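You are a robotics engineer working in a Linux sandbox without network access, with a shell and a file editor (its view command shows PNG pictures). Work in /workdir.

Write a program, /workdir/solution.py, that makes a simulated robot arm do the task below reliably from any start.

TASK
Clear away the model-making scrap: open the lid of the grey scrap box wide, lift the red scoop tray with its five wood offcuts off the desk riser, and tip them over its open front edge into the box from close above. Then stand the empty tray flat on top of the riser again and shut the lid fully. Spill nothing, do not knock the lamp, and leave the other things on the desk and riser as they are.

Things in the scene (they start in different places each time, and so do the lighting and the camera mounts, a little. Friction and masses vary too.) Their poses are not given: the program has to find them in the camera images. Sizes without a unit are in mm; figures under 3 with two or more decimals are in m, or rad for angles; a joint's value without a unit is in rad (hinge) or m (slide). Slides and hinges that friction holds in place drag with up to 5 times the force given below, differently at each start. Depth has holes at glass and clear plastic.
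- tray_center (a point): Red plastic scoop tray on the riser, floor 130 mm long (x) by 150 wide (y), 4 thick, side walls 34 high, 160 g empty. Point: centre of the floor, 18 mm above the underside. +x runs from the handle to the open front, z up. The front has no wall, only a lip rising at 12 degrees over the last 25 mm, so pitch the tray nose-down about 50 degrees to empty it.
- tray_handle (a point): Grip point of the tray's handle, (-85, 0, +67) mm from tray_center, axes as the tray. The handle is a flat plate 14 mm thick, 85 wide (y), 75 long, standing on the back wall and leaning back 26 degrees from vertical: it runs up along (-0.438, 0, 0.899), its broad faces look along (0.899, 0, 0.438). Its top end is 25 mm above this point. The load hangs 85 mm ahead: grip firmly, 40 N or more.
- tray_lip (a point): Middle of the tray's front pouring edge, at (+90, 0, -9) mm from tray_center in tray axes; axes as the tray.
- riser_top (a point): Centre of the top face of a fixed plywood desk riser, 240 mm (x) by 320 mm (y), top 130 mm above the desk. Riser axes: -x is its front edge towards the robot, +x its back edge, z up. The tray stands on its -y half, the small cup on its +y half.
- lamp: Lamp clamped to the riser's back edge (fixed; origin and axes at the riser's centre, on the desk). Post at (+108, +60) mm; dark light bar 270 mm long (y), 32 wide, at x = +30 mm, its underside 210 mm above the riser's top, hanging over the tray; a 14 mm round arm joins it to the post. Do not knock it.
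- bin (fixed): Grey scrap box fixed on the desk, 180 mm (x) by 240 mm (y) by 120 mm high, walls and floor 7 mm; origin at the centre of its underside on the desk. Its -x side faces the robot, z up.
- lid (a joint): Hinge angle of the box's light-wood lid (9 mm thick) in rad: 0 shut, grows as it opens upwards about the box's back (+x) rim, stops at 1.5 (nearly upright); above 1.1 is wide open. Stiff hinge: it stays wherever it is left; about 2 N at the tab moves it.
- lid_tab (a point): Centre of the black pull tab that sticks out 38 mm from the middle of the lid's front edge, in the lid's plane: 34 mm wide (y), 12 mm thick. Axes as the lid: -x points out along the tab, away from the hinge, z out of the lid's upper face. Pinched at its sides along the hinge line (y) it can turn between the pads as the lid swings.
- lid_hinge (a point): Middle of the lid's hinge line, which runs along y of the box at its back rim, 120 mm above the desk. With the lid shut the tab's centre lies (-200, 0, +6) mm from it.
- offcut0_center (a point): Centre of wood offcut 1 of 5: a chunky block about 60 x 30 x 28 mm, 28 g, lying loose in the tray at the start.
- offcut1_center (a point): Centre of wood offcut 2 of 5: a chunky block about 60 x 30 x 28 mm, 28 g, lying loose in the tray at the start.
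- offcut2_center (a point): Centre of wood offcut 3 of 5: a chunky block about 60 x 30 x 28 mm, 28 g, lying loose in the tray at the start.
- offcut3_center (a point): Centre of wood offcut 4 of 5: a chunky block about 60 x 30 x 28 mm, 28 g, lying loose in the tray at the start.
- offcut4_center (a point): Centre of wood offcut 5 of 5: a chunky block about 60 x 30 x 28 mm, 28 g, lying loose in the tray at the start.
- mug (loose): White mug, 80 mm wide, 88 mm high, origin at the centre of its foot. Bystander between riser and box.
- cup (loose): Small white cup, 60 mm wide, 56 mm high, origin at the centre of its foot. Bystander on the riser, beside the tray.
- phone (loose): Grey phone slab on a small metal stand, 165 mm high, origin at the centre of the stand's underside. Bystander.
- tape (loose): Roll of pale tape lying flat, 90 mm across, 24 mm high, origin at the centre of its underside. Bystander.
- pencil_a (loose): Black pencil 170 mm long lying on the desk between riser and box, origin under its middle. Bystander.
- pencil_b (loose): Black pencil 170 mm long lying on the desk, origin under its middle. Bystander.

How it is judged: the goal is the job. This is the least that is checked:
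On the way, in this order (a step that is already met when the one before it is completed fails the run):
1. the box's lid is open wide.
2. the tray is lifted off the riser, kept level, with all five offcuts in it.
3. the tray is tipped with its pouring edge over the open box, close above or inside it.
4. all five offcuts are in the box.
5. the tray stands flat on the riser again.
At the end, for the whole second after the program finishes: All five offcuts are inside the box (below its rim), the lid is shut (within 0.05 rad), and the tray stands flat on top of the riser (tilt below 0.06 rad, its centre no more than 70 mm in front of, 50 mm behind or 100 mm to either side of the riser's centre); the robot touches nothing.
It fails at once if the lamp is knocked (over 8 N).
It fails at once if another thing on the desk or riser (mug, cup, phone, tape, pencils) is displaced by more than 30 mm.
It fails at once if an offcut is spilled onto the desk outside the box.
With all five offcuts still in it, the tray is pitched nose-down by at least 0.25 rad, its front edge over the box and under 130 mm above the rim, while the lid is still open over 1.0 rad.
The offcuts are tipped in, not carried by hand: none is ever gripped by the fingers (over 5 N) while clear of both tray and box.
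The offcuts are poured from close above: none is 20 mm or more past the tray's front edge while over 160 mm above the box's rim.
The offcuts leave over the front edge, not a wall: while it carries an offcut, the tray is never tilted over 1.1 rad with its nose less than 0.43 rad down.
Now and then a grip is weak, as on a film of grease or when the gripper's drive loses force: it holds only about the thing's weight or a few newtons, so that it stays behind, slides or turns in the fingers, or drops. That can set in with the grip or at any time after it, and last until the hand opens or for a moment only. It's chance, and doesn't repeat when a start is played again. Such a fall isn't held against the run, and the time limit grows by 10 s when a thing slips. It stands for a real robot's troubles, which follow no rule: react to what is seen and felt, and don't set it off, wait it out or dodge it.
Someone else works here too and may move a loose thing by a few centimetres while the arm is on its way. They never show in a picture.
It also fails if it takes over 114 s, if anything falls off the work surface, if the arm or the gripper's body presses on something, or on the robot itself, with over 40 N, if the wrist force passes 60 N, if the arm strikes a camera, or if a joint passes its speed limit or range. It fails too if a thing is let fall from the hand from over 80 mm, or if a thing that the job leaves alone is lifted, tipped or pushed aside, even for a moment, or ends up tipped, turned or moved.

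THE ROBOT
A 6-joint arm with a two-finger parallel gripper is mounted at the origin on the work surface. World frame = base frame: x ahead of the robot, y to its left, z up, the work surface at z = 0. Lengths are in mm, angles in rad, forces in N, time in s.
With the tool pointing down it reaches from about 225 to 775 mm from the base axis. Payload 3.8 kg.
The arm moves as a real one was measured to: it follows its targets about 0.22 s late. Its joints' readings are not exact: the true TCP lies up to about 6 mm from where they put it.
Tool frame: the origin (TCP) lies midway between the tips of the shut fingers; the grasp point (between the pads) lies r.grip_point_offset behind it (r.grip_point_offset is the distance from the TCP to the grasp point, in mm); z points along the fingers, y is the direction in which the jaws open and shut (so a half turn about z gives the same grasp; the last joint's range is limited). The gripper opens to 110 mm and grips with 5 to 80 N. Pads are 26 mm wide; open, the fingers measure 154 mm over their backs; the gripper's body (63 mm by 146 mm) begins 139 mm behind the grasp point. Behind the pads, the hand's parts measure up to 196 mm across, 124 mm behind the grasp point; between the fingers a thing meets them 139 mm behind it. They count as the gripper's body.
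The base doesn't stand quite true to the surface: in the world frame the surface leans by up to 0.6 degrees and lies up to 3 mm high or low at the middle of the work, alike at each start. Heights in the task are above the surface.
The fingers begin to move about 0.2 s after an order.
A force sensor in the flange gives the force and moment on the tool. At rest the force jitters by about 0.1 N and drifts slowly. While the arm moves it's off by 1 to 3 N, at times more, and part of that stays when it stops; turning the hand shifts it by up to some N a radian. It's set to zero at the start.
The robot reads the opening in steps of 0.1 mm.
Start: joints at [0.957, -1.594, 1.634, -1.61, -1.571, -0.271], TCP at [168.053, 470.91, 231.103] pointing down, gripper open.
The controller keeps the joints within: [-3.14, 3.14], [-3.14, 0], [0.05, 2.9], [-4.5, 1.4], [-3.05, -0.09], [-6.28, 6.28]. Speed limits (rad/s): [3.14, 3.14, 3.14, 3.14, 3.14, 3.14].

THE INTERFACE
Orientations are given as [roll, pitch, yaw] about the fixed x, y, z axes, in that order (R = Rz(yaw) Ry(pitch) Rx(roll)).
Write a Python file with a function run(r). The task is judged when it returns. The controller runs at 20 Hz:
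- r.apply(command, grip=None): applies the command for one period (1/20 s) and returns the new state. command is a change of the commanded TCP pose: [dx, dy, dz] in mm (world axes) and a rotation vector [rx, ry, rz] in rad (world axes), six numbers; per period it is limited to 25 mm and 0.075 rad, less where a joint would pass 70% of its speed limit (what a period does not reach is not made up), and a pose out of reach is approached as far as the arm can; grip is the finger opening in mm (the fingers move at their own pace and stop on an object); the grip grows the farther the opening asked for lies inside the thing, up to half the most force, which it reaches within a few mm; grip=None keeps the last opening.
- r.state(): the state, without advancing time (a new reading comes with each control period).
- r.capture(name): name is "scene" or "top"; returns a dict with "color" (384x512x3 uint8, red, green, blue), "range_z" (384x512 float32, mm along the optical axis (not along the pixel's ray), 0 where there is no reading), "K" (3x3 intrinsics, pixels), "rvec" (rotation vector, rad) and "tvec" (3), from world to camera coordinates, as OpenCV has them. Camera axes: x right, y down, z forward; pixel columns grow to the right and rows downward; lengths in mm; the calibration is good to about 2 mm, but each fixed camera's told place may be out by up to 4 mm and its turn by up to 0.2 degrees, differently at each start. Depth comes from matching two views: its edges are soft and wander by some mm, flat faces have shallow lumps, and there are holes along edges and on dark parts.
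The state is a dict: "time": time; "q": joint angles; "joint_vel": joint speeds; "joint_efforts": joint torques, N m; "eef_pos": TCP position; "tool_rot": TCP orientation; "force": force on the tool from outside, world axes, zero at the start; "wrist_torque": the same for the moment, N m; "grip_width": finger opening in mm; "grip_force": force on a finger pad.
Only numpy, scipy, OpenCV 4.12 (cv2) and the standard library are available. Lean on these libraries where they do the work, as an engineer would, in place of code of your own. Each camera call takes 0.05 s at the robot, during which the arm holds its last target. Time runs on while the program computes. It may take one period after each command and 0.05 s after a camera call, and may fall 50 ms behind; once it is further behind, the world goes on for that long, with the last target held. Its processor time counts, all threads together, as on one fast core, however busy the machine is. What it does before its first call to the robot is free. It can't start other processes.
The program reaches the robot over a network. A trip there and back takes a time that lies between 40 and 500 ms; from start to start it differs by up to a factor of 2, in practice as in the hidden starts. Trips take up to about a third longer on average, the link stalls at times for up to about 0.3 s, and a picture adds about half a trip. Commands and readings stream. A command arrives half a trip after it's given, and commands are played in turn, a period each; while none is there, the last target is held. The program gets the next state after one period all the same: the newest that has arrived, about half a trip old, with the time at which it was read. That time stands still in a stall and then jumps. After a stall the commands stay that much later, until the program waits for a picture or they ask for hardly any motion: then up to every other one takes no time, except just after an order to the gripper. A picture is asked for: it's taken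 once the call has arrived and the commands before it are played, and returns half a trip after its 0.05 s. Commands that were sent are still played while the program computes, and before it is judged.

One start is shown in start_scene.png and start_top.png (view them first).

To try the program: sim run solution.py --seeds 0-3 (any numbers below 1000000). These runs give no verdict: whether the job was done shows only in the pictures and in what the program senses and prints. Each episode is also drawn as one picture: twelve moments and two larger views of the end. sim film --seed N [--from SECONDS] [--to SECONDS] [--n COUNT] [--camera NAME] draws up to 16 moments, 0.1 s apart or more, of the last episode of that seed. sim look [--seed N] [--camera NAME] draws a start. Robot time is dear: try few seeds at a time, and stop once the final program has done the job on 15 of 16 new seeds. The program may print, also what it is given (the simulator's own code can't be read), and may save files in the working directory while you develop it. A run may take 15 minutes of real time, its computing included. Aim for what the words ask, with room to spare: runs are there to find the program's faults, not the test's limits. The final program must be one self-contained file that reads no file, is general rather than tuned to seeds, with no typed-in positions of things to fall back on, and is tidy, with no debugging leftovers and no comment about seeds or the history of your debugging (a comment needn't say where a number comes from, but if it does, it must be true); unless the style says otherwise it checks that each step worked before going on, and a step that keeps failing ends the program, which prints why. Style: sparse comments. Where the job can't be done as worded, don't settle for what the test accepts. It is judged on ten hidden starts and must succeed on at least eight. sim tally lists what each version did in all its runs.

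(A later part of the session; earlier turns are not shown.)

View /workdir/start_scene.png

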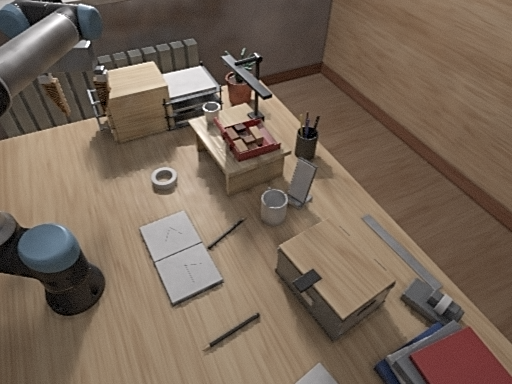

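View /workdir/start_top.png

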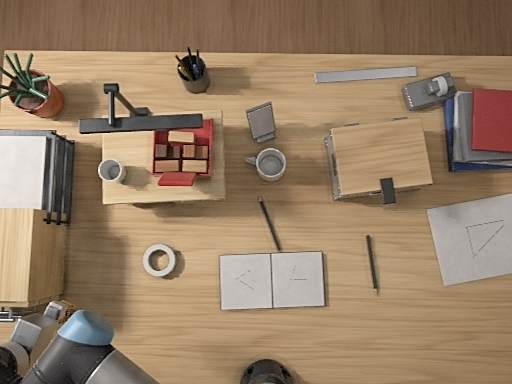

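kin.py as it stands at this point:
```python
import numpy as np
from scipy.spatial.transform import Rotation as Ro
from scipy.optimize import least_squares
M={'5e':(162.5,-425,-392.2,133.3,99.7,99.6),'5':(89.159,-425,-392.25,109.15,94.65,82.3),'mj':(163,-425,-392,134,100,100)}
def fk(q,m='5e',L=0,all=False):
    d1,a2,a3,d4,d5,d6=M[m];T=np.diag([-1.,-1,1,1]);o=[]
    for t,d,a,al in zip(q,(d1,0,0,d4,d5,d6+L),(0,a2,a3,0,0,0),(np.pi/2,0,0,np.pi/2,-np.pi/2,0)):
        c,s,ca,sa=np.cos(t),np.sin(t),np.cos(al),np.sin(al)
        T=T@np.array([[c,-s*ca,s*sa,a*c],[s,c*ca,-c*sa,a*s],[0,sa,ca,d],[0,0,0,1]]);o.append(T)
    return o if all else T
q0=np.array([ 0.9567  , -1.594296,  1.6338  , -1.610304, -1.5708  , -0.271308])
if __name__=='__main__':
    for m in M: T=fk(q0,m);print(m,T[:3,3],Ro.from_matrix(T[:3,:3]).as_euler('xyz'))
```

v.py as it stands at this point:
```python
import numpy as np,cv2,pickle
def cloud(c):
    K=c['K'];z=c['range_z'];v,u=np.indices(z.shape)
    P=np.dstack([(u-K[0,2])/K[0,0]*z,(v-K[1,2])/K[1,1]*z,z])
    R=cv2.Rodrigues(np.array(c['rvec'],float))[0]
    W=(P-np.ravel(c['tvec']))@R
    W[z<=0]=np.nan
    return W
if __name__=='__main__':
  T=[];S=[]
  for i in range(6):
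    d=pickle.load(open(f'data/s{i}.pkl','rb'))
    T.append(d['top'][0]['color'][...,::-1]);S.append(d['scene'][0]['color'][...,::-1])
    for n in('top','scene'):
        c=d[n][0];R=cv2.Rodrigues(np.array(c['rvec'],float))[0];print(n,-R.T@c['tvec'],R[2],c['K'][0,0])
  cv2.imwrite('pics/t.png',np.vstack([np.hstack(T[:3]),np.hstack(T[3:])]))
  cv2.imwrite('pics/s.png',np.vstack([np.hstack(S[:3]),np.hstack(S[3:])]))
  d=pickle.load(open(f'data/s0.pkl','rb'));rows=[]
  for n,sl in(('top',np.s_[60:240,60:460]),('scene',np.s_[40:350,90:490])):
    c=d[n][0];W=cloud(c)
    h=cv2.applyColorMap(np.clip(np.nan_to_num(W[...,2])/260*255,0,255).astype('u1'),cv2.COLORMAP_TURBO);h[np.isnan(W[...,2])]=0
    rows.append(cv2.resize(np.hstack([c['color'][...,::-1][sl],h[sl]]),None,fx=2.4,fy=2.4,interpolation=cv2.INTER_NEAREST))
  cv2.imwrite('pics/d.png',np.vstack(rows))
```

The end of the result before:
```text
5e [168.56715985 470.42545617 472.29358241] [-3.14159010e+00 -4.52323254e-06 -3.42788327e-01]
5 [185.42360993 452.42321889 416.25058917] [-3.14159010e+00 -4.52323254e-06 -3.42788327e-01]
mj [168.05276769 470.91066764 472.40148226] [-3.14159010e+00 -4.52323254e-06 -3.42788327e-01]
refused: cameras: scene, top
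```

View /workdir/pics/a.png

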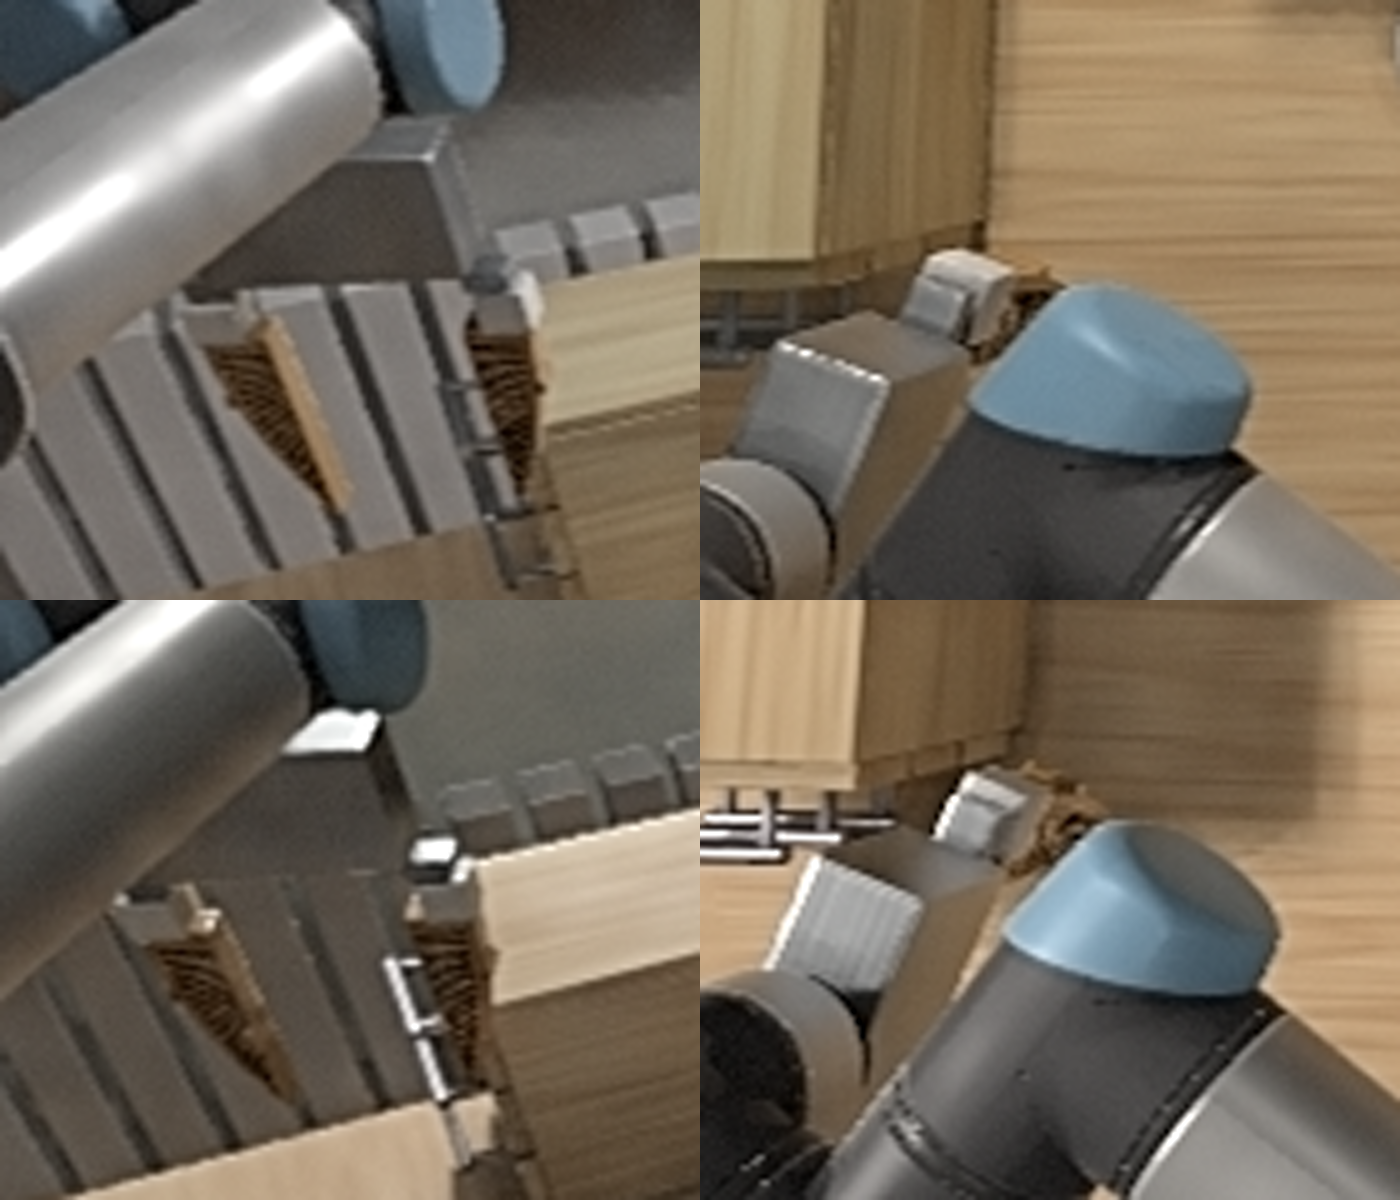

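```bash
cd /workdir; cat > reach.py <<'E'
from kin import *
Z=np.eye(4);Z[:3,:3]=Ro.from_euler('z',np.pi/2).as_matrix()
def F(q): return fk(q,'mj',241.3)@Z
def ik(p,R):
    f=lambda q:np.r_[F(q)[:3,3]-p,500*Ro.from_matrix(F(q)[:3,:3]@R.T).as_rotvec()]
    q=q0.copy();q[0]=np.arctan2(p[1],p[0])-.2;q[5]=0
    s=least_squares(f,q);return s.x.round(2),round(np.linalg.norm(s.fun),1)
print(F(q0).round(3))
G=np.array([[0,-1,0],[-.899,0,-.438],[.438,0,-.899]]).T;print(np.linalg.det(G))
for b,yaw in(((600,-300),.17),((645,-320),.2),((645,-320),-.2),((645,320),.2),((645,320),-.2)):
  for pit in(50,55,60,70):
   for lx,lz in((-35,125),(-35,95)):
    Rz=Ro.from_euler('z',yaw).as_matrix();R=Rz@Ro.from_euler('y',pit,degrees=True).as_matrix()
    lip=np.r_[b,0]+Rz@[lx,0,lz];h=lip+R@[-175,0,76];Rt=R@G
    print(b,yaw,pit,lz,ik(h+18.9*Rt[:,2],Rt),'body corner',(Rz.T@(h+Rt@[0,-73,-139]-np.r_[b,0])).round())
E
python3 reach.py
```

```text
[[-3.36000e-01 -9.42000e-01  0.00000e+00  1.68054e+02]
 [-9.42000e-01  3.36000e-01  0.00000e+00  4.70911e+02]
 [-0.00000e+00 -0.00000e+00 -1.00000e+00  2.31101e+02]
 [ 0.00000e+00  0.00000e+00  0.00000e+00  1.00000e+00]]
1.0000449999999999
(600, -300) 0.17 50 125 (array([-0.62, -1.03,  0.76, -0.99, -1.86, -2.32]), np.float64(0.0)) body corner [ 34.   0. 405.]
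(600, -300) 0.17 50 95 (array([-0.62, -1.05,  0.87, -1.09, -1.86, -2.32]), np.float64(0.0)) body corner [ 34.   0. 375.]
(600, -300) 0.17 55 125 (array([-0.58, -0.89,  0.53, -0.82, -1.91, -2.25]), np.float64(0.0)) body corner [ 58.   0. 398.]
(600, -300) 0.17 55 95 (array([-0.58, -0.93,  0.67, -0.93, -1.91, -2.25]), np.float64(0.0)) body corner [ 58.   0. 368.]
(600, -300) 0.17 60 125 (array([-0.54, -0.6 , -0.  , -0.5 , -1.95, -2.19]), np.float64(0.7)) body corner [ 82.   0. 389.]
(600, -300) 0.17 60 95 (array([-0.54, -0.76,  0.4 , -0.73, -1.95, -2.19]), np.float64(0.0)) body corner [ 82.   0. 359.]
(600, -300) 0.17 70 125 (array([-0.49, -0.55,  0.  , -0.42, -2.02, -2.1 ]), np.float64(49.5)) body corner [126.  -0. 365.]
(600, -300) 0.17 70 95 (array([-0.49, -0.51, -0.  , -0.44, -2.02, -2.09]), np.float64(36.1)) body corner [126.  -0. 335.]
(645, -320) 0.2 50 125 (array([-0.61, -0.83,  0.43, -0.87, -1.87, -2.33]), np.float64(0.0)) body corner [ 34.   0. 405.]
(645, -320) 0.2 50 95 (array([-0.61, -0.88,  0.6 , -0.98, -1.87, -2.33]), np.float64(0.0)) body corner [ 34.   0. 375.]
(645, -320) 0.2 55 125 (array([-0.57, -0.6 , -0.  , -0.6 , -1.92, -2.28]), np.float64(9.5)) body corner [ 58.   0. 398.]
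(645, -320) 0.2 55 95 (array([-0.57, -0.68,  0.23, -0.74, -1.91, -2.27]), np.float64(0.0)) body corner [ 58.   0. 368.]
(645, -320) 0.2 60 125 (array([-0.54, -0.58, -0.  , -0.56, -1.96, -2.23]), np.float64(34.7)) body corner [ 82.   0. 389.]
(645, -320) 0.2 60 95 (array([-0.53, -0.55, -0.  , -0.58, -1.96, -2.22]), np.float64(20.9)) body corner [ 82.   0. 359.]
(645, -320) 0.2 70 125 (array([-0.48, -0.53, -0.  , -0.48, -2.05, -2.14]), np.float64(83.7)) body corner [126.   0. 365.]
(645, -320) 0.2 70 95 (array([-0.48, -0.5 , -0.  , -0.5 , -2.04, -2.13]), np.float64(70.9)) body corner [126.   0. 335.]
(645, -320) -0.2 50 125 (array([-0.62, -0.74,  0.24, -0.68, -1.74, -1.96]), np.float64(0.0)) body corner [ 34.  -0. 405.]
(645, -320) -0.2 50 95 (array([-0.62, -0.83,  0.48, -0.83, -1.74, -1.96]), np.float64(0.0)) body corner [ 34.  -0. 375.]
(645, -320) -0.2 55 125 (array([-0.61, -0.6 ,  0.  , -0.52, -1.76, -1.94]), np.float64(26.5)) body corner [ 58.  -0. 398.]
(645, -320) -0.2 55 95 (array([-0.6 , -0.57,  0.  , -0.54, -1.76, -1.93]), np.float64(11.9)) body corner [ 58.  -0. 368.]
(645, -320) -0.2 60 125 (array([-0.59, -0.58,  0.  , -0.48, -1.79, -1.91]), np.float64(57.4)) body corner [ 82.  -0. 389.]
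(645, -320) -0.2 60 95 (array([-0.59, -0.55, -0.  , -0.5 , -1.79, -1.91]), np.float64(43.2)) body corner [ 82.  -0. 359.]
(645, -320) -0.2 70 125 (array([-0.57, -0.53, -0.  , -0.41, -1.83, -1.87]), np.float64(116.7)) body corner [126.  -0. 365.]
(645, -320) -0.2 70 95 (array([-0.57, -0.5 ,  0.  , -0.43, -1.83, -1.86]), np.float64(103.6)) body corner [126.  -0. 335.]
(645, 320) 0.2 50 125 (array([ 0.27, -0.71,  0.17, -0.61, -1.54, -1.51]), np.float64(0.0)) body corner [ 34.   0. 405.]
(645, 320) 0.2 50 95 (array([ 0.27, -0.81,  0.45, -0.79, -1.54, -1.51]), np.float64(0.0)) body corner [ 34.   0. 375.]
(645, 320) 0.2 55 125 (array([ 0.26, -0.61, -0.  , -0.48, -1.54, -1.52]), np.float64(29.3)) body corner [ 58.   0. 398.]
(645, 320) 0.2 55 95 (array([ 0.26, -0.57,  0.  , -0.5 , -1.54, -1.52]), np.float64(14.5)) body corner [ 58.   0. 368.]
(645, 320) 0.2 60 125 (array([ 0.25, -0.58,  0.  , -0.45, -1.53, -1.53]), np.float64(60.5)) body corner [ 82.   0. 389.]
(645, 320) 0.2 60 95 (array([ 0.25, -0.55, -0.  , -0.47, -1.53, -1.53]), np.float64(46.2)) body corner [ 82.   0. 359.]
(645, 320) 0.2 70 125 (array([ 0.23, -0.53, -0.  , -0.37, -1.52, -1.55]), np.float64(120.3)) body corner [126.   0. 365.]
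(645, 320) 0.2 70 95 (array([ 0.23, -0.5 , -0.  , -0.39, -1.52, -1.54]), np.float64(107.0)) body corner [126.   0. 335.]
(645, 320) -0.2 50 125 (array([ 0.25, -0.8 ,  0.34, -0.73, -1.39, -1.16]), np.float64(0.0)) body corner [ 34.  -0. 405.]
(645, 320) -0.2 50 95 (array([ 0.25, -0.86,  0.54, -0.87, -1.39, -1.16]), np.float64(0.0)) body corner [ 34.  -0. 375.]
(645, 320) -0.2 55 125 (array([ 0.22, -0.61, -0.  , -0.51, -1.37, -1.2 ]), np.float64(16.2)) body corner [ 58.  -0. 398.]
(645, 320) -0.2 55 95 (array([ 0.22, -0.58,  0.  , -0.53, -1.37, -1.19]), np.float64(1.6)) body corner [ 58.  -0. 368.]
(645, 320) -0.2 60 125 (array([ 0.19, -0.59,  0.  , -0.46, -1.34, -1.23]), np.float64(42.2)) body corner [ 82.  -0. 389.]
(645, 320) -0.2 60 95 (array([ 0.2 , -0.55, -0.  , -0.48, -1.34, -1.23]), np.float64(28.1)) body corner [ 82.  -0. 359.]
(645, 320) -0.2 70 125 (array([ 0.14, -0.54, -0.  , -0.37, -1.29, -1.3 ]), np.float64(92.5)) body corner [126.  -0. 365.]
(645, 320) -0.2 70 95 (array([ 0.15, -0.5 ,  0.  , -0.39, -1.3 , -1.3 ]), np.float64(79.3)) body corner [126.  -0. 335.]
```

```bash
cd /workdir; cat > v3.py <<'E'
from v import *
rows=[]
for i in range(6):
    d=pickle.load(open(f'data/s{i}.pkl','rb'))
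    c=d['top'][0];W=cloud(c);col=c['color'].astype(float)
    p=np.median(W[(col[...,0]>1.9*col[...,1])&(W[...,2]>125)&(abs(W[...,1])<500)],0)
    ims=[]
    for n in('top','scene'):
        c=d[n][0];uv=cv2.projectPoints(p[None].astype(float),c['rvec'],c['tvec'],c['K'],None)[0].ravel().astype(int)
        im=c['color'][uv[1]-52:uv[1]+52,uv[0]-52:uv[0]+52].astype(float);R,G,B=im.transpose(2,0,1)
        s=(R-G-1.2*np.maximum(G-B,0))/(R+15)
        ims.append(cv2.resize(cv2.applyColorMap(np.clip(s*400,0,255).astype('u1'),cv2.COLORMAP_TURBO),None,fx=4,fy=4,interpolation=0))
    rows.append(np.hstack(ims))
    print([np.nanstd((cloud(d[n][1])-cloud(d[n][0]))[320:370,300:350,2][:, :] if n=='top' else (cloud(d[n][1])-cloud(d[n][0]))[330:380,60:160,2]) for n in ('top','scene')])
cv2.imwrite('pics/a.png',np.hstack([np.vstack(rows[:3]),np.vstack(rows[3:])]))
E
python3 v3.py
```

View /workdir/pics/a.png

```text
[np.float64(4.259913686563118), np.float64(2.623703810819684)]
[np.float64(4.568979468527167), np.float64(2.568252237072314)]
[np.float64(4.591752919668176), np.float64(2.7652443203947006)]
[np.float64(4.330644098357319), np.float64(2.767974419039213)]
[np.float64(4.429137082864616), np.float64(2.6924453055846658)]
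[np.float64(4.430490410121691), np.float64(2.7402083410135836)]
```

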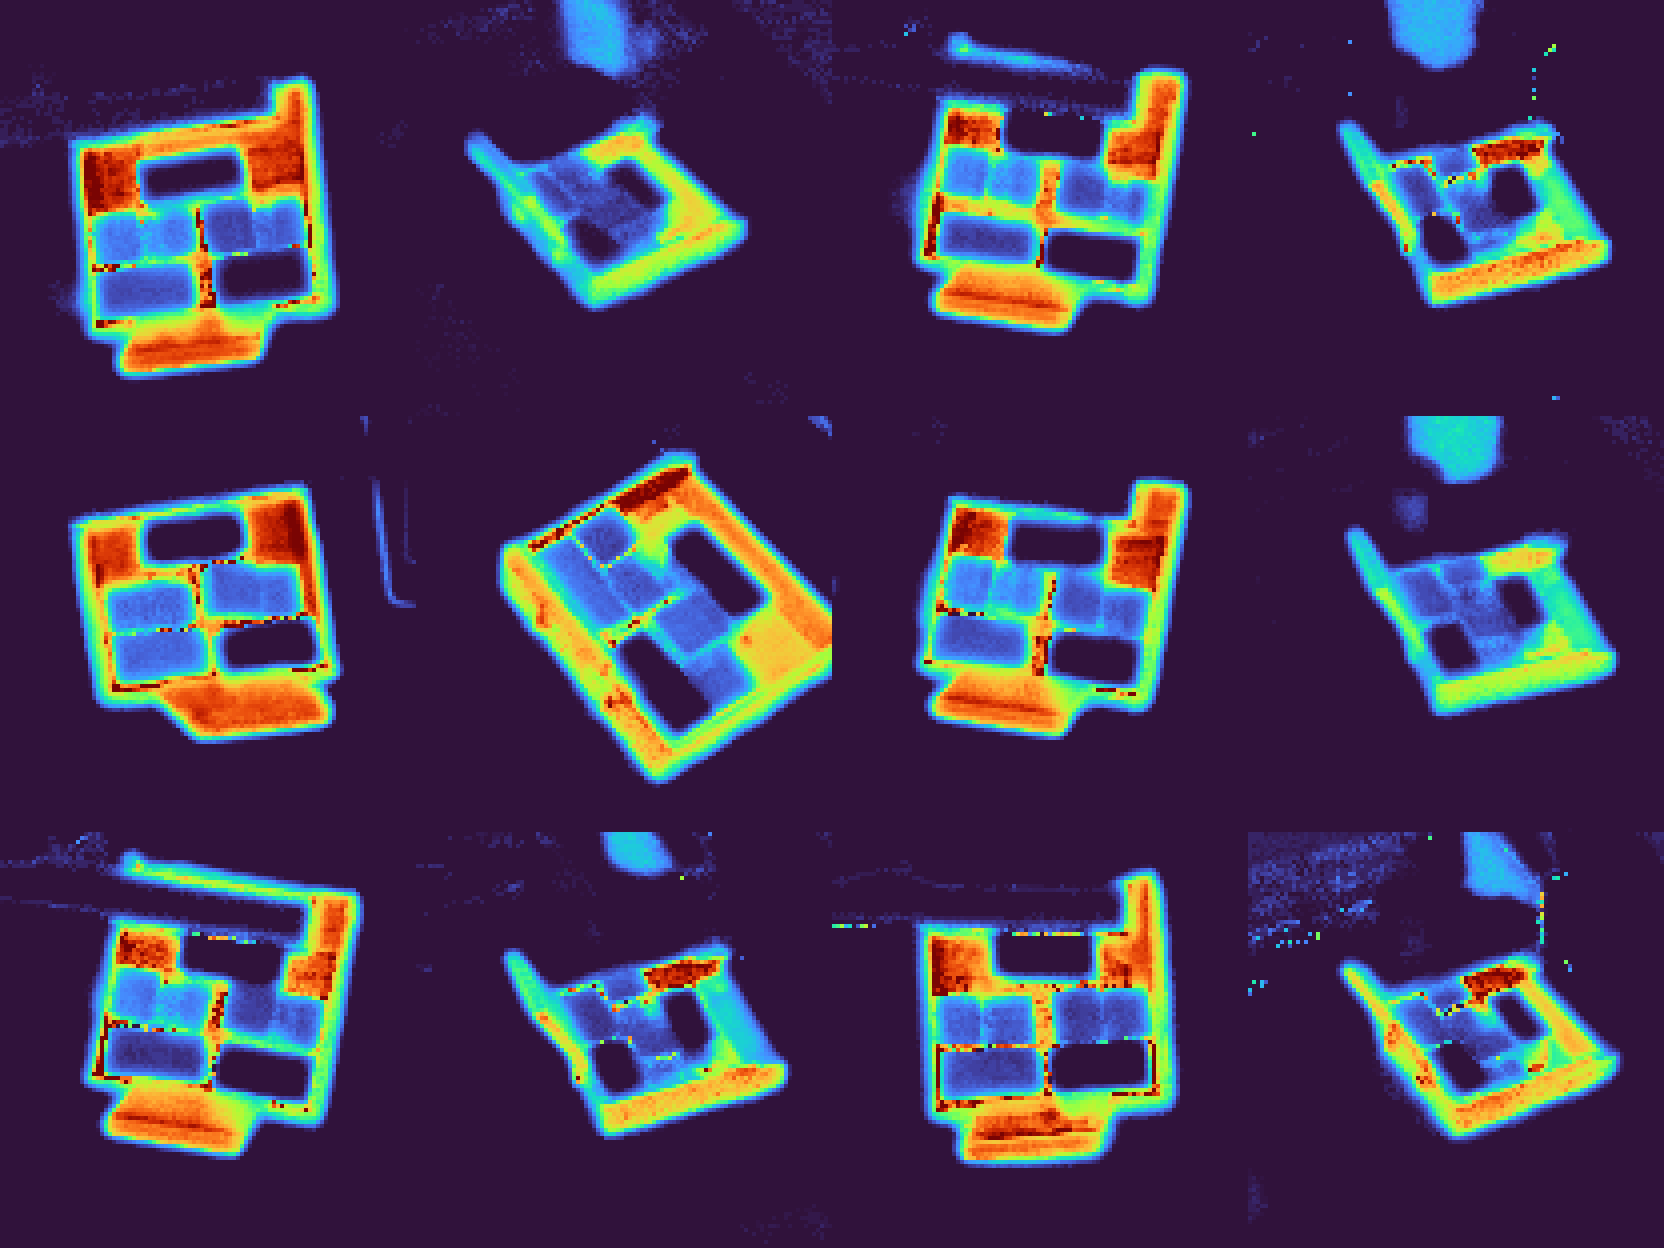

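```bash
cd /workdir; cat > p1.py <<'E'
"""Open the scrap box, pour the tray's offcuts in, put the tray back and shut the lid.

Poses are 4x4 matrices in the world frame; mm, rad, N, s.
"""
import cv2
import numpy as np
from scipy import ndimage
from scipy.optimize import least_squares
from scipy.spatial.transform import Rotation


class Failure(Exception):
    """A step could not be done."""


# ---------------------------------------------------------------- geometry

def pose(x=0.0, y=0.0, z=0.0, pitch=0.0, yaw=0.0, roll=0.0):
    T = np.eye(4)
    T[:3, :3] = Rotation.from_euler("xyz", [roll, pitch, yaw]).as_matrix()
    T[:3, 3] = x, y, z
    return T


def to_world(T, points):
    return np.asarray(points) @ T[:3, :3].T + T[:3, 3]


def to_local(T, points):
    return (np.asarray(points) - T[:3, 3]) @ T[:3, :3]


def shifted(T, offset):
    return pose(*offset) @ T


def difference(A, B):
    """Translation and rotation vector, in world axes, that take A to B."""
    turn = Rotation.from_matrix(B[:3, :3] @ A[:3, :3].T)
    return np.r_[B[:3, 3] - A[:3, 3], turn.as_rotvec()]


def yaw_of(T):
    return np.arctan2(-T[0, 1], T[1, 1])


def tilt_of(T):
    return np.arccos(np.clip(T[2, 2], -1, 1))


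def corners(xs, ys, zs):
    return np.array([(x, y, z) for x in xs for y in ys for z in zs], float)


def within(points, xs, ys, zs):
    low, high = np.transpose([xs, ys, zs])
    return np.all((points > low) & (points < high), axis=-1)


def block_distance(points, *ranges):
    """Signed distance to an axis-aligned block or rectangle."""
    low, high = np.transpose(ranges)
    d = np.maximum(low - points, points - high)
    return np.linalg.norm(np.maximum(d, 0), axis=-1) + np.minimum(d.max(axis=-1), 0)


RISER_HEIGHT = 130.0
RIM = 120.0
HINGE = pose(90, 0, RIM)
LID_TOP = 10.0
HANDLE = pose(-85, 0, 67, pitch=-np.radians(26))
LIP = pose(90, 0, -9)
TRAY_BELOW = 18.0
TRAY_HULLS = (np.vstack([corners((-67, 65), (-77, 77), (-18, 18)),
                         corners((90,), (-77, 77), (-12, 20))]),
              to_world(HANDLE, corners((-7, 7), (-42.5, 42.5), (-50, 25))))


def lid_pose(box, angle):
    return box @ HINGE @ pose(pitch=angle)


# -------------------------------------------------------------- perception

class View:
    """One or more pictures from one camera, averaged, with a world point for each pixel."""

    def __init__(self, shots, z_bias=0.0):
        self.K = np.asarray(shots[0]["K"], float)
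        self.R = Rotation.from_rotvec(np.ravel(shots[0]["rvec"])).as_matrix()
        self.eye = -self.R.T @ np.ravel(shots[0]["tvec"]) - [0, 0, z_bias]
        self.color = np.mean([s["color"] for s in shots], axis=0, dtype=np.float32)
        depths = np.array([s["range_z"] for s in shots])
        count = (depths > 0).sum(axis=0)
        self.depth = np.where(count > 0, depths.sum(axis=0) / np.maximum(count, 1), np.nan)
        v, u = np.indices(self.depth.shape)
        self.rays = np.dstack([u, v, np.ones_like(u)]) @ (np.linalg.inv(self.K).T @ self.R)
        self.points = self.eye + self.rays * self.depth[..., None]
        red, green, blue = cv2.split(self.color)
        self.redness = (red - green - 1.2 * np.maximum(green - blue, 0)) / (red + 15)

    def project(self, points):
        """Pixel coordinates and depth of world points."""
        p = (points - self.eye) @ (self.K @ self.R).T
        return p[:, :2] / p[:, 2:], p[:, 2]

    def on_plane(self, mask, T, z):
        """Where the masked pixels' rays meet the plane at height z of frame T, as x, y in T."""
        eye, rays = to_local(T, self.eye), self.rays[mask] @ T[:3, :3]
        return (eye + rays * ((z - eye[2]) / rays[:, 2:]))[:, :2]


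def fit_plane(points):
    """Coefficients of z = a x + b y + c, leaving out outliers."""
    A = np.c_[points[:, :2], np.ones(len(points))]
    keep = np.ones(len(points), bool)
    for _ in range(5):
        plane = np.linalg.lstsq(A[keep], points[keep, 2], rcond=None)[0]
        error = np.abs(A @ plane - points[:, 2])
        keep = error < 3 * np.median(error[keep])
    return plane


def blobs(mask, least):
    """Connected parts of a mask with at least so many pixels, largest first."""
    _, labels, stats, _ = cv2.connectedComponentsWithStats(mask.astype(np.uint8))
    areas = stats[1:, cv2.CC_STAT_AREA]
    return [labels == i + 1 for i in np.argsort(-areas) if areas[i] >= least]


def outline(mask):
    contours, _ = cv2.findContours(mask.astype(np.uint8), cv2.RETR_EXTERNAL, cv2.CHAIN_APPROX_NONE)
    return np.vstack(contours)[:, 0]


def find_desk(views):
    """The desk's frame, and by how much each camera sees it too high."""
    planes, middles = [], []
    for view in views:
        p = view.points[::3, ::3].reshape(-1, 3)
        p = p[within(p, (225, 850), (-500, 500), (-20, 20))]
        planes.append(fit_plane(p))
        middles.append(p[:, :2].mean(axis=0))
    a, b, c = mean = np.mean(planes, axis=0)
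    middle = np.r_[np.mean(middles, axis=0), 1]
    return pose(z=c, pitch=-a, roll=b), [(plane - mean) @ middle for plane in planes]


def find_slab(view, desk, heights, size):
    """Rough frame on the desk, and pixels, of the raised rectangle nearest to the given size."""
    p = to_local(desk, view.points)
    mask = (p[..., 2] > heights[0]) & (p[..., 2] < heights[1])
    mask = cv2.morphologyEx(mask.astype(np.uint8), cv2.MORPH_CLOSE, np.ones((3, 3)))
    side = int(0.4 * size[0] * view.K[0, 0] / view.eye[2]) | 1
    mask = cv2.morphologyEx(mask, cv2.MORPH_OPEN,
                            cv2.getStructuringElement(cv2.MORPH_ELLIPSE, (side, side)))
    found = []
    for blob in blobs(mask, 200):
        blob &= np.isfinite(view.depth)
        (x, y), (w, h), degrees = cv2.minAreaRect(p[blob][:, :2].astype(np.float32))
        yaw = np.radians((degrees + 90 * (w > h) + 90) % 180 - 90)
        misfit = abs(min(w, h) - size[0]) + abs(max(w, h) - size[1])
        if misfit < 70 and np.hypot(x, y) < 850:
            found.append((misfit, desk @ pose(x, y, yaw=yaw)))
    return [frame for _, frame in sorted(found, key=lambda f: f[0])]


def lid_angle(views, box):
    p = np.vstack([to_local(box @ HINGE, view.points).reshape(-1, 3) for view in views])
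    p = p[within(p, (-170, 40), (-100, 100), (-10, 170))]
    radius = np.hypot(p[:, 0], p[:, 2])
    p, radius = p[(radius > 70) & (radius < 160)], radius[(radius > 70) & (radius < 160)]
    angles = np.arctan2(p[:, 2], -p[:, 0])
    counts, edges = np.histogram(angles, np.arange(-0.1, 1.8, 0.02))
    near = np.abs(angles - edges[np.argmax(ndimage.gaussian_filter1d(counts, 2))]) < 0.1
    if near.sum() < 100:
        raise Failure("the lid cannot be seen")
    angle = np.median(angles[near])
    # The cameras see the upper face of a low lid and the underside of a raised one.
    return np.median((angles - LID_TOP / radius)[near]) if angle < 1.15 else angle


def tab_pixels(view, lid):
    """The pixels of the black tab's upper face, or None."""
    p = view.on_plane(np.ones(view.depth.shape, bool), lid, 12).reshape(*view.depth.shape, 2)
    wood = np.median(view.color[block_distance(p, (-140, -40), (-80, 80)) < 0][:, 0])
    dark = (view.color[..., 0] < 0.55 * wood) & (block_distance(p, (-240, -135), (-40, 40)) < 0)
    parts = blobs(cv2.morphologyEx(dark.astype(np.uint8), cv2.MORPH_OPEN, np.ones((5, 5))), 100)
    return parts[0] if parts else None
E
cat > t1.py <<'E'
from p1 import *
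import pickle,time
ims=[]
for i in range(6):
    d=pickle.load(open(f'data/s{i}.pkl','rb'))
    V=[View(d[n][:2]) for n in('top','scene')];desk,b=find_desk(V);V=[View(d[n][:2],z) for n,z in zip(('top','scene'),b)]
    B=find_slab(V[0],desk,(105,200),(180,240));L=find_slab(V[0],desk,(325,365),(32,270))
    a=lid_angle(V,B[0])
    print(i,np.round(b,1),[(T[:3,3].round(),round(yaw_of(T),3)) for T in B],[(T[:3,3].round(),round(yaw_of(T),3)) for T in L],a)
    row=[]
    for v in V:
        x,y=np.mgrid[20:-250:-1,140:-140:-1];P=to_world(lid_pose(B[0],a),np.c_[x.ravel(),y.ravel(),np.full(x.size,11)])
        uv=v.project(P)[0].reshape(*x.shape,2).astype('f4');im=cv2.remap(v.color,uv,None,1)[...,::-1].astype('u1').copy()
        cv2.rectangle(im,(20,20),(260,200),(0,255,0));cv2.rectangle(im,(123,201),(157,239),(0,255,0));row.append(im)
    v=V[0];x,y=np.mgrid[135:-189:-1.2,180:-200:-1.2];P=to_world(L[0],np.c_[x.ravel(),y.ravel(),np.full(x.size,130)])
    uv=v.project(P)[0].reshape(*x.shape,2).astype('f4');im=cv2.remap(v.color,uv,None,1)[...,::-1].astype('u1').copy()
    cv2.rectangle(im,(int(20/1.2),int(45/1.2)),(int(340/1.2),int(285/1.2)),(0,255,0));row.append(im)
    ims.append(np.hstack(row))
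cv2.imwrite('pics/a.png',np.hstack([np.vstack(ims[:3]),np.vstack(ims[3:])]))
E
python3 t1.py
```

View /workdir/pics/a.png

```text
0 [-0.6  0.6] [(array([ 597., -311.,    1.]), np.float64(0.176))] [(array([627., 298.,   1.]), np.float64(0.124))] 0.040359686498541436
1 [-2.1  2.1] [(array([598., 316.,   0.]), np.float64(-0.03))] [(array([ 622., -276.,   -0.]), np.float64(0.119))] -0.009161015901640618
2 [-1.9  1.9] [(array([ 609., -270.,   -0.]), np.float64(-0.168))] [(array([627., 272.,  -1.]), np.float64(-0.187))] 0.0299403041421155
3 [ 5.1 -5.1] [(array([ 627., -280.,    5.]), np.float64(0.182))] [(array([660., 262.,   3.]), np.float64(-0.091))] 0.16184119681808523
4 [-1.9  1.9] [(array([ 596., -293.,    4.]), np.float64(-0.142))] [(array([659., 278.,   2.]), np.float64(-0.157))] 0.19448630985139834
5 [ 1.1 -1.1] [(array([ 613., -305.,   -0.]), np.float64(0.158))] [(array([610., 294.,  -2.]), np.float64(-0.05))] 0.1242058788030117
```

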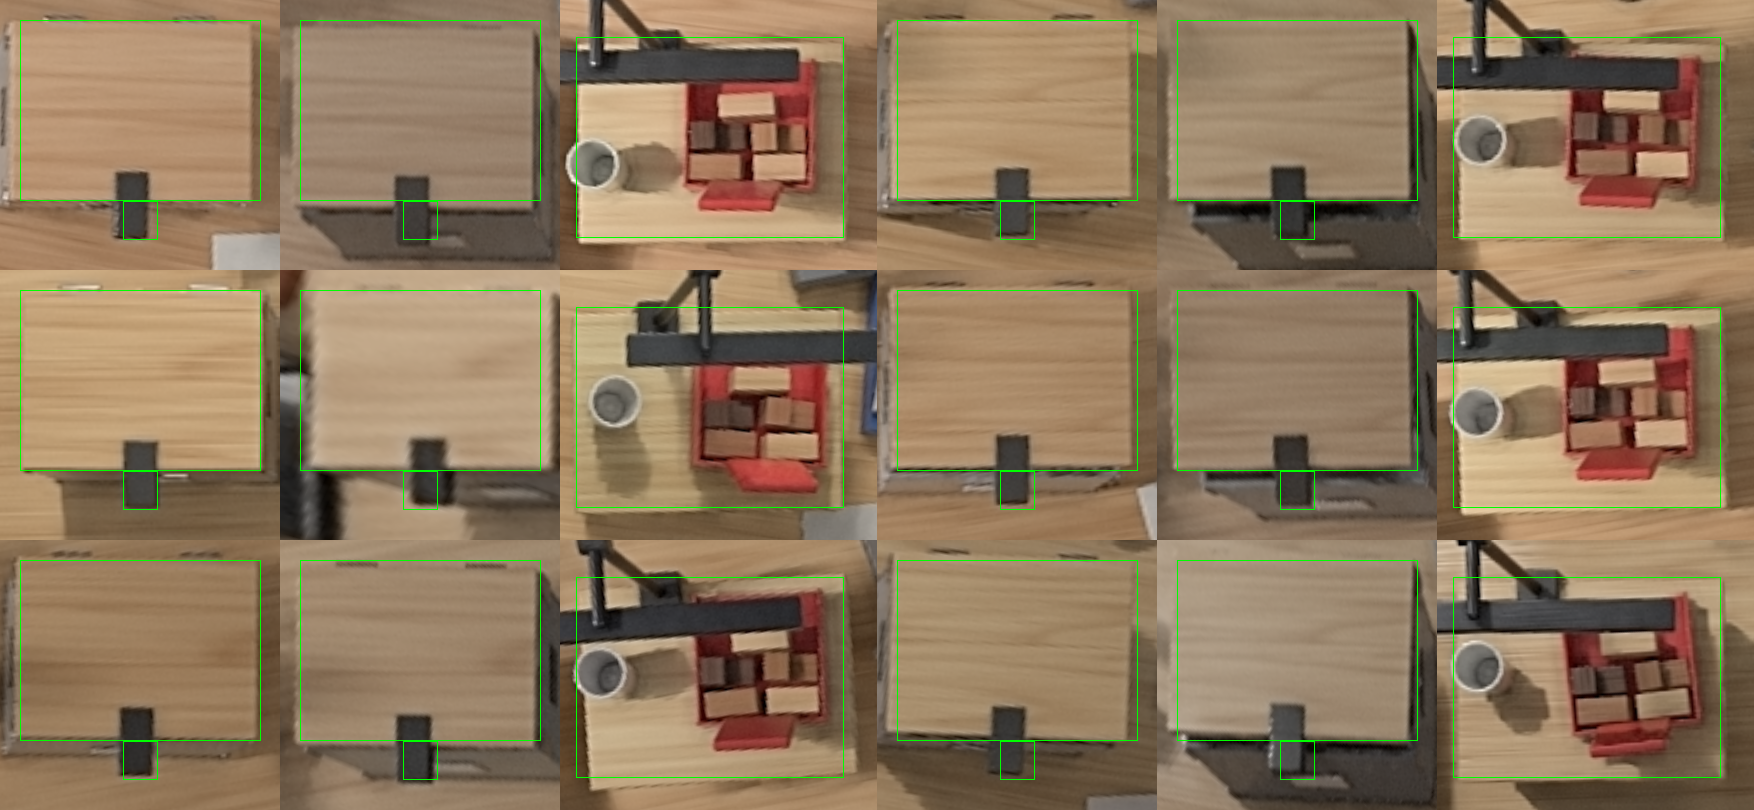

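```bash
cd /workdir; python3 - <<'E'
s=open('p1.py').read()
s=s[:s.index('def tab_pixels')]
s=s.replace('"""Rough frame on the desk, and pixels, of the raised rectangle nearest to the given size."""','"""Rough frames, on the desk, of raised rectangles of about this size, best first."""')
s+='''def rectangle_edges(xs, ys):
    """Points along a rectangle's outline, each with the axis (0 or 1) that crosses it."""
    return np.array([(x, y, 0) for x in xs for y in np.arange(ys[0] + 3, ys[1], 6)]
                    + [(x, y, 1) for y in ys for x in np.arange(xs[0] + 3, xs[1], 6)], float)


def match_edges(view, face, edges):
    """The x, y and yaw in the plane `face` that lay an outline onto the picture's edges."""
    half = 270
    x, y = np.mgrid[-half:half, -half:half]
    uv, _ = view.project(to_world(face, np.c_[x.ravel(), y.ravel(), np.zeros(x.size)]))
    flat = cv2.remap(np.sqrt(view.color), uv.reshape(*x.shape, 2).astype(np.float32), None,
                     cv2.INTER_LINEAR)
    flat = cv2.GaussianBlur(flat, (0, 0), 1.5)
    strength = np.sqrt([cv2.transform(np.abs(cv2.Sobel(flat, -1, axis, 1 - axis)), np.ones((1, 3)))
                        for axis in (0, 1)])
    shifts = np.mgrid[-16:17, -16:17].reshape(2, -1)
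    best = []
    for yaw in np.arange(-0.09, 0.091, 0.006):
        px, py, axis = np.rint(to_world(pose(half, half, yaw=yaw), edges)).astype(int).T[..., None]
        score = strength[axis, px + shifts[0], py + shifts[1]].mean(axis=0)
        best.append((score.max(), *shifts[:, score.argmax()], yaw))
    return np.array(max(best)[1:])


def find_riser(views, desk):
    bars = find_slab(views[0], desk, (320, 370), (32, 270))
    if not bars:
        raise Failure("the riser's lamp was not found")
    riser = bars[0] @ pose(x=-30)
    edges = rectangle_edges((-120, 120), (-160, 160))
    x, y, yaw = match_edges(views[0], riser @ pose(z=RISER_HEIGHT), edges)
    return riser @ pose(x, y, yaw=yaw)


def find_box(views, desk, riser):
    boxes = [T for T in find_slab(views[0], desk, (105, 210), (180, 240))
             if np.linalg.norm(T[:2, 3] - riser[:2, 3]) > 250]
    if not boxes:
        raise Failure("the box was not found")
    box = boxes[0]
    tab = rectangle_edges((-129, -61), (-17, 17))
    edges = np.vstack([rectangle_edges((-90, 90), (-120, 120)), tab, tab])
    face = lid_pose(box, lid_angle(views, box)) @ pose(-90, 0, LID_TOP)
    above, aside = (match_edges(view, face, edges) for view in views)
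    print(above,aside)#DEV
    agree = np.all(np.abs(above - aside) < (12, 12, 0.04))
    x, y, yaw = 0.6 * above + 0.4 * aside if agree else above
    return box @ pose(x, y, yaw=yaw)


def red_pixels(view, centre, radius):
    """Red patches that lie around a point."""
    mask = np.zeros(view.depth.shape, bool)
    for blob in blobs(view.redness > 0.17, 25):
        near = np.linalg.norm(view.points[blob] - centre, axis=1) < radius
        if near.mean() > 0.5 and np.percentile(view.redness[blob], 90) > 0.22:
            mask |= blob
    return mask


def silhouette_distance(view, tray, pixels):
    """How far pixels lie outside the tray's silhouette, in mm at the tray."""
    distances = []
    for hull in TRAY_HULLS:
        uv, depth = view.project(to_world(tray, hull))
        polygon = uv[cv2.convexHull(uv.astype(np.float32), returnPoints=False).ravel()]
        sides = np.roll(polygon, -1, axis=0) - polygon
        normals = sides[:, ::-1] * (1, -1) / np.linalg.norm(sides, axis=1, keepdims=True)
        outside = (pixels @ normals.T - (polygon * normals).sum(axis=1)).max(axis=1)
        distances.append(outside * depth.mean() / view.K[0, 0])
    return np.min(distances, axis=0)


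def fit_tray(views, guess, free):
    """Fit the tray's silhouette to the red outlines, changing the `free` arguments of pose().

    Returns the pose and the share of the outlines that it explains.
    """
    masks = [(view, red_pixels(view, guess[:3, 3], 150)) for view in views]
    seen = [(view, outline(mask)) for view, mask in masks if mask.any()]
    if not seen:
        return guess, 0.0
    scale = np.array([1.0 if name in "xyz" else 0.012 for name in free])

    def moved(v):
        return guess @ pose(**dict(zip(free, v * scale)))

    def distances(v):
        tray = moved(v)
        return np.concatenate([silhouette_distance(view, tray, pixels) for view, pixels in seen])

    def residuals(v, softness):
        # Outline inside the silhouette may be the edge of something in front, so it counts less.
        d = distances(v)
        return np.r_[d / np.hypot(1, d / np.where(d < 0, softness, 4 * softness)), 0.1 * v]

    v = np.zeros(len(free))
    for softness in (6.0, 2.0):
        v = least_squares(residuals, v, args=(softness,), x_scale=10, ftol=1e-3, max_nfev=20).x
    d = distances(v)
    return moved(v), np.mean(np.abs(d) < 4) - 2 * np.mean(d > 6)


def standing_tray(views, riser):
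    """The tray's pose if it stands flat on the riser, and how well that fits."""
    mask = red_pixels(views[0], to_world(riser, (0, -40, RISER_HEIGHT)), 200)
    p = views[0].on_plane(mask, riser, RISER_HEIGHT + 30)
    x, y = (p.min(axis=0) + p.max(axis=0)) / 2
    return fit_tray(views, riser @ pose(x, y, RISER_HEIGHT + TRAY_BELOW), ("x", "y", "yaw"))
'''
open('p1.py','w').write(s)
E
cat > t2.py <<'E'
from p1 import *
import pickle,time
def draw(v,T,w=110):
    c=v.project(T[None,:3,3])[0][0].round().astype(int)-w//2
    im=cv2.warpAffine(v.color[...,::-1].astype('u1'),np.array([[4.,0,-4*c[0]],[0,4,-4*c[1]]]),(4*w,4*w),flags=cv2.INTER_CUBIC)
    for h in TRAY_HULLS:
        cv2.polylines(im,[cv2.convexHull(((v.project(to_world(T,h))[0]-c)*4).round().astype('i4'))],True,(0,255,0))
    return im
if __name__=='__main__':
  ims=[];np.set_printoptions(precision=3,suppress=True)
  for i in range(6):
    d=pickle.load(open(f'data/s{i}.pkl','rb'));t=time.process_time()
    V=[View(d[n][:2]) for n in('top','scene')];desk,b=find_desk(V);V=[View(d[n][:2],z) for n,z in zip(('top','scene'),b)]
    R=find_riser(V,desk);B=find_box(V,desk,R);t1=time.process_time()
    T,q=standing_tray(V,R);t2=time.process_time()
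    T6,q6=fit_tray(V,T,('x','y','z','pitch','roll','yaw'))
    print(i,t1-t,t2-t1,R[:2,3],B[:2,3],to_local(R,T[:3,3]),yaw_of(T)-yaw_of(R),q,q6,difference(T,T6))
    for v in V: print('    ',difference(T,fit_tray([v],T@pose(25,-25,yaw=.2),('x','y','yaw'))[0]))
    ims.append(np.hstack([draw(v,T) for v in V]))
  cv2.imwrite('pics/a.png',np.hstack([np.vstack(ims[:3]),np.vstack(ims[3:])]))
E
OPENBLAS_NUM_THREADS=1 python3 t2.py
```

View /workdir/pics/a.png

```text
[0. 9. 0.] [-7.  8.  0.]
0 0.22450659900000003 0.02614740800000004 [591.85  292.652] [ 593.225 -303.036] [  5.759 -47.857 148.   ] -0.01484694489683508 0.35443037974683544 0.44936708860759494 [ 4.935 -6.353  1.396 -0.098 -0.064 -0.027]
     [ 0.494 -2.734 -0.001  0.     0.     0.036]
     [ -1.236 -13.726   0.019   0.      0.      0.019]
[ 1.    -2.    -0.012] [  4.    -10.     -0.018]
1 0.19237438299999998 0.01874652600000004 [ 587.527 -276.401] [599.836 310.888] [-24.643 -56.148 148.   ] -0.05388598453377849 0.34210526315789475 0.5263157894736842 [ 0.734  0.671 -9.771 -0.205 -0.195 -0.078]
     [20.425  6.836 -0.075  0.    -0.     0.019]
     [24.489 -7.145 -0.097  0.    -0.     0.009]
[ 3.     4.    -0.006] [-4.  6.  0.]
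2 0.19365291400000006 0.037134462999999895 [592.576 269.98 ] [ 609.904 -264.892] [  6.444 -52.735 148.   ] -0.011622865359054602 0.23496503496503496 0.3258741258741259 [-2.233 -0.129 -4.767 -0.101  0.022  0.02 ]
     [-5.472  0.035  0.013  0.     0.     0.004]
     [ -2.139 -15.006   0.022   0.      0.      0.022]
[2.    6.    0.006] [ 3.     9.    -0.006]
3 0.19287704400000005 0.019998345999999945 [623.631 259.244] [ 627.62  -272.579] [ 14.995 -52.737 148.   ] 0.008753066364308185 0.28482003129890454 0.38028169014084506 [-0.033  0.7    2.395 -0.091 -0.006 -0.007]
     [-0.151  0.694 -0.003 -0.    -0.    -0.004]
     [ 0.176 -4.448  0.02  -0.    -0.    -0.014]
[5.    6.    0.012] [4.    7.    0.018]
4 0.18790418200000003 0.02351948699999995 [624.617 278.49 ] [ 601.214 -287.156] [  8.238 -46.787 148.   ] -0.006425195025136665 0.26021180030257185 0.3071104387291982 [ 0.307 -3.05  -3.322 -0.121 -0.004  0.04 ]
     [-0.51  -3.087  0.011  0.     0.     0.043]
     [ -2.291 -16.748   0.059   0.      0.      0.03 ]
[ 4.     7.    -0.036] [ 5.     7.    -0.048]
5 0.19091791199999997 0.03146415700000005 [577.302 290.863] [ 615.98  -297.329] [  3.012 -50.749 148.   ] 0.11800438459145177 0.34990439770554493 0.45124282982791586 [ 1.551 -7.742  4.959 -0.105 -0.033 -0.017]
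     [-0.512 -0.136  0.003  0.     0.     0.   ]
     [  2.317 -10.286   0.014   0.      0.      0.005]
```

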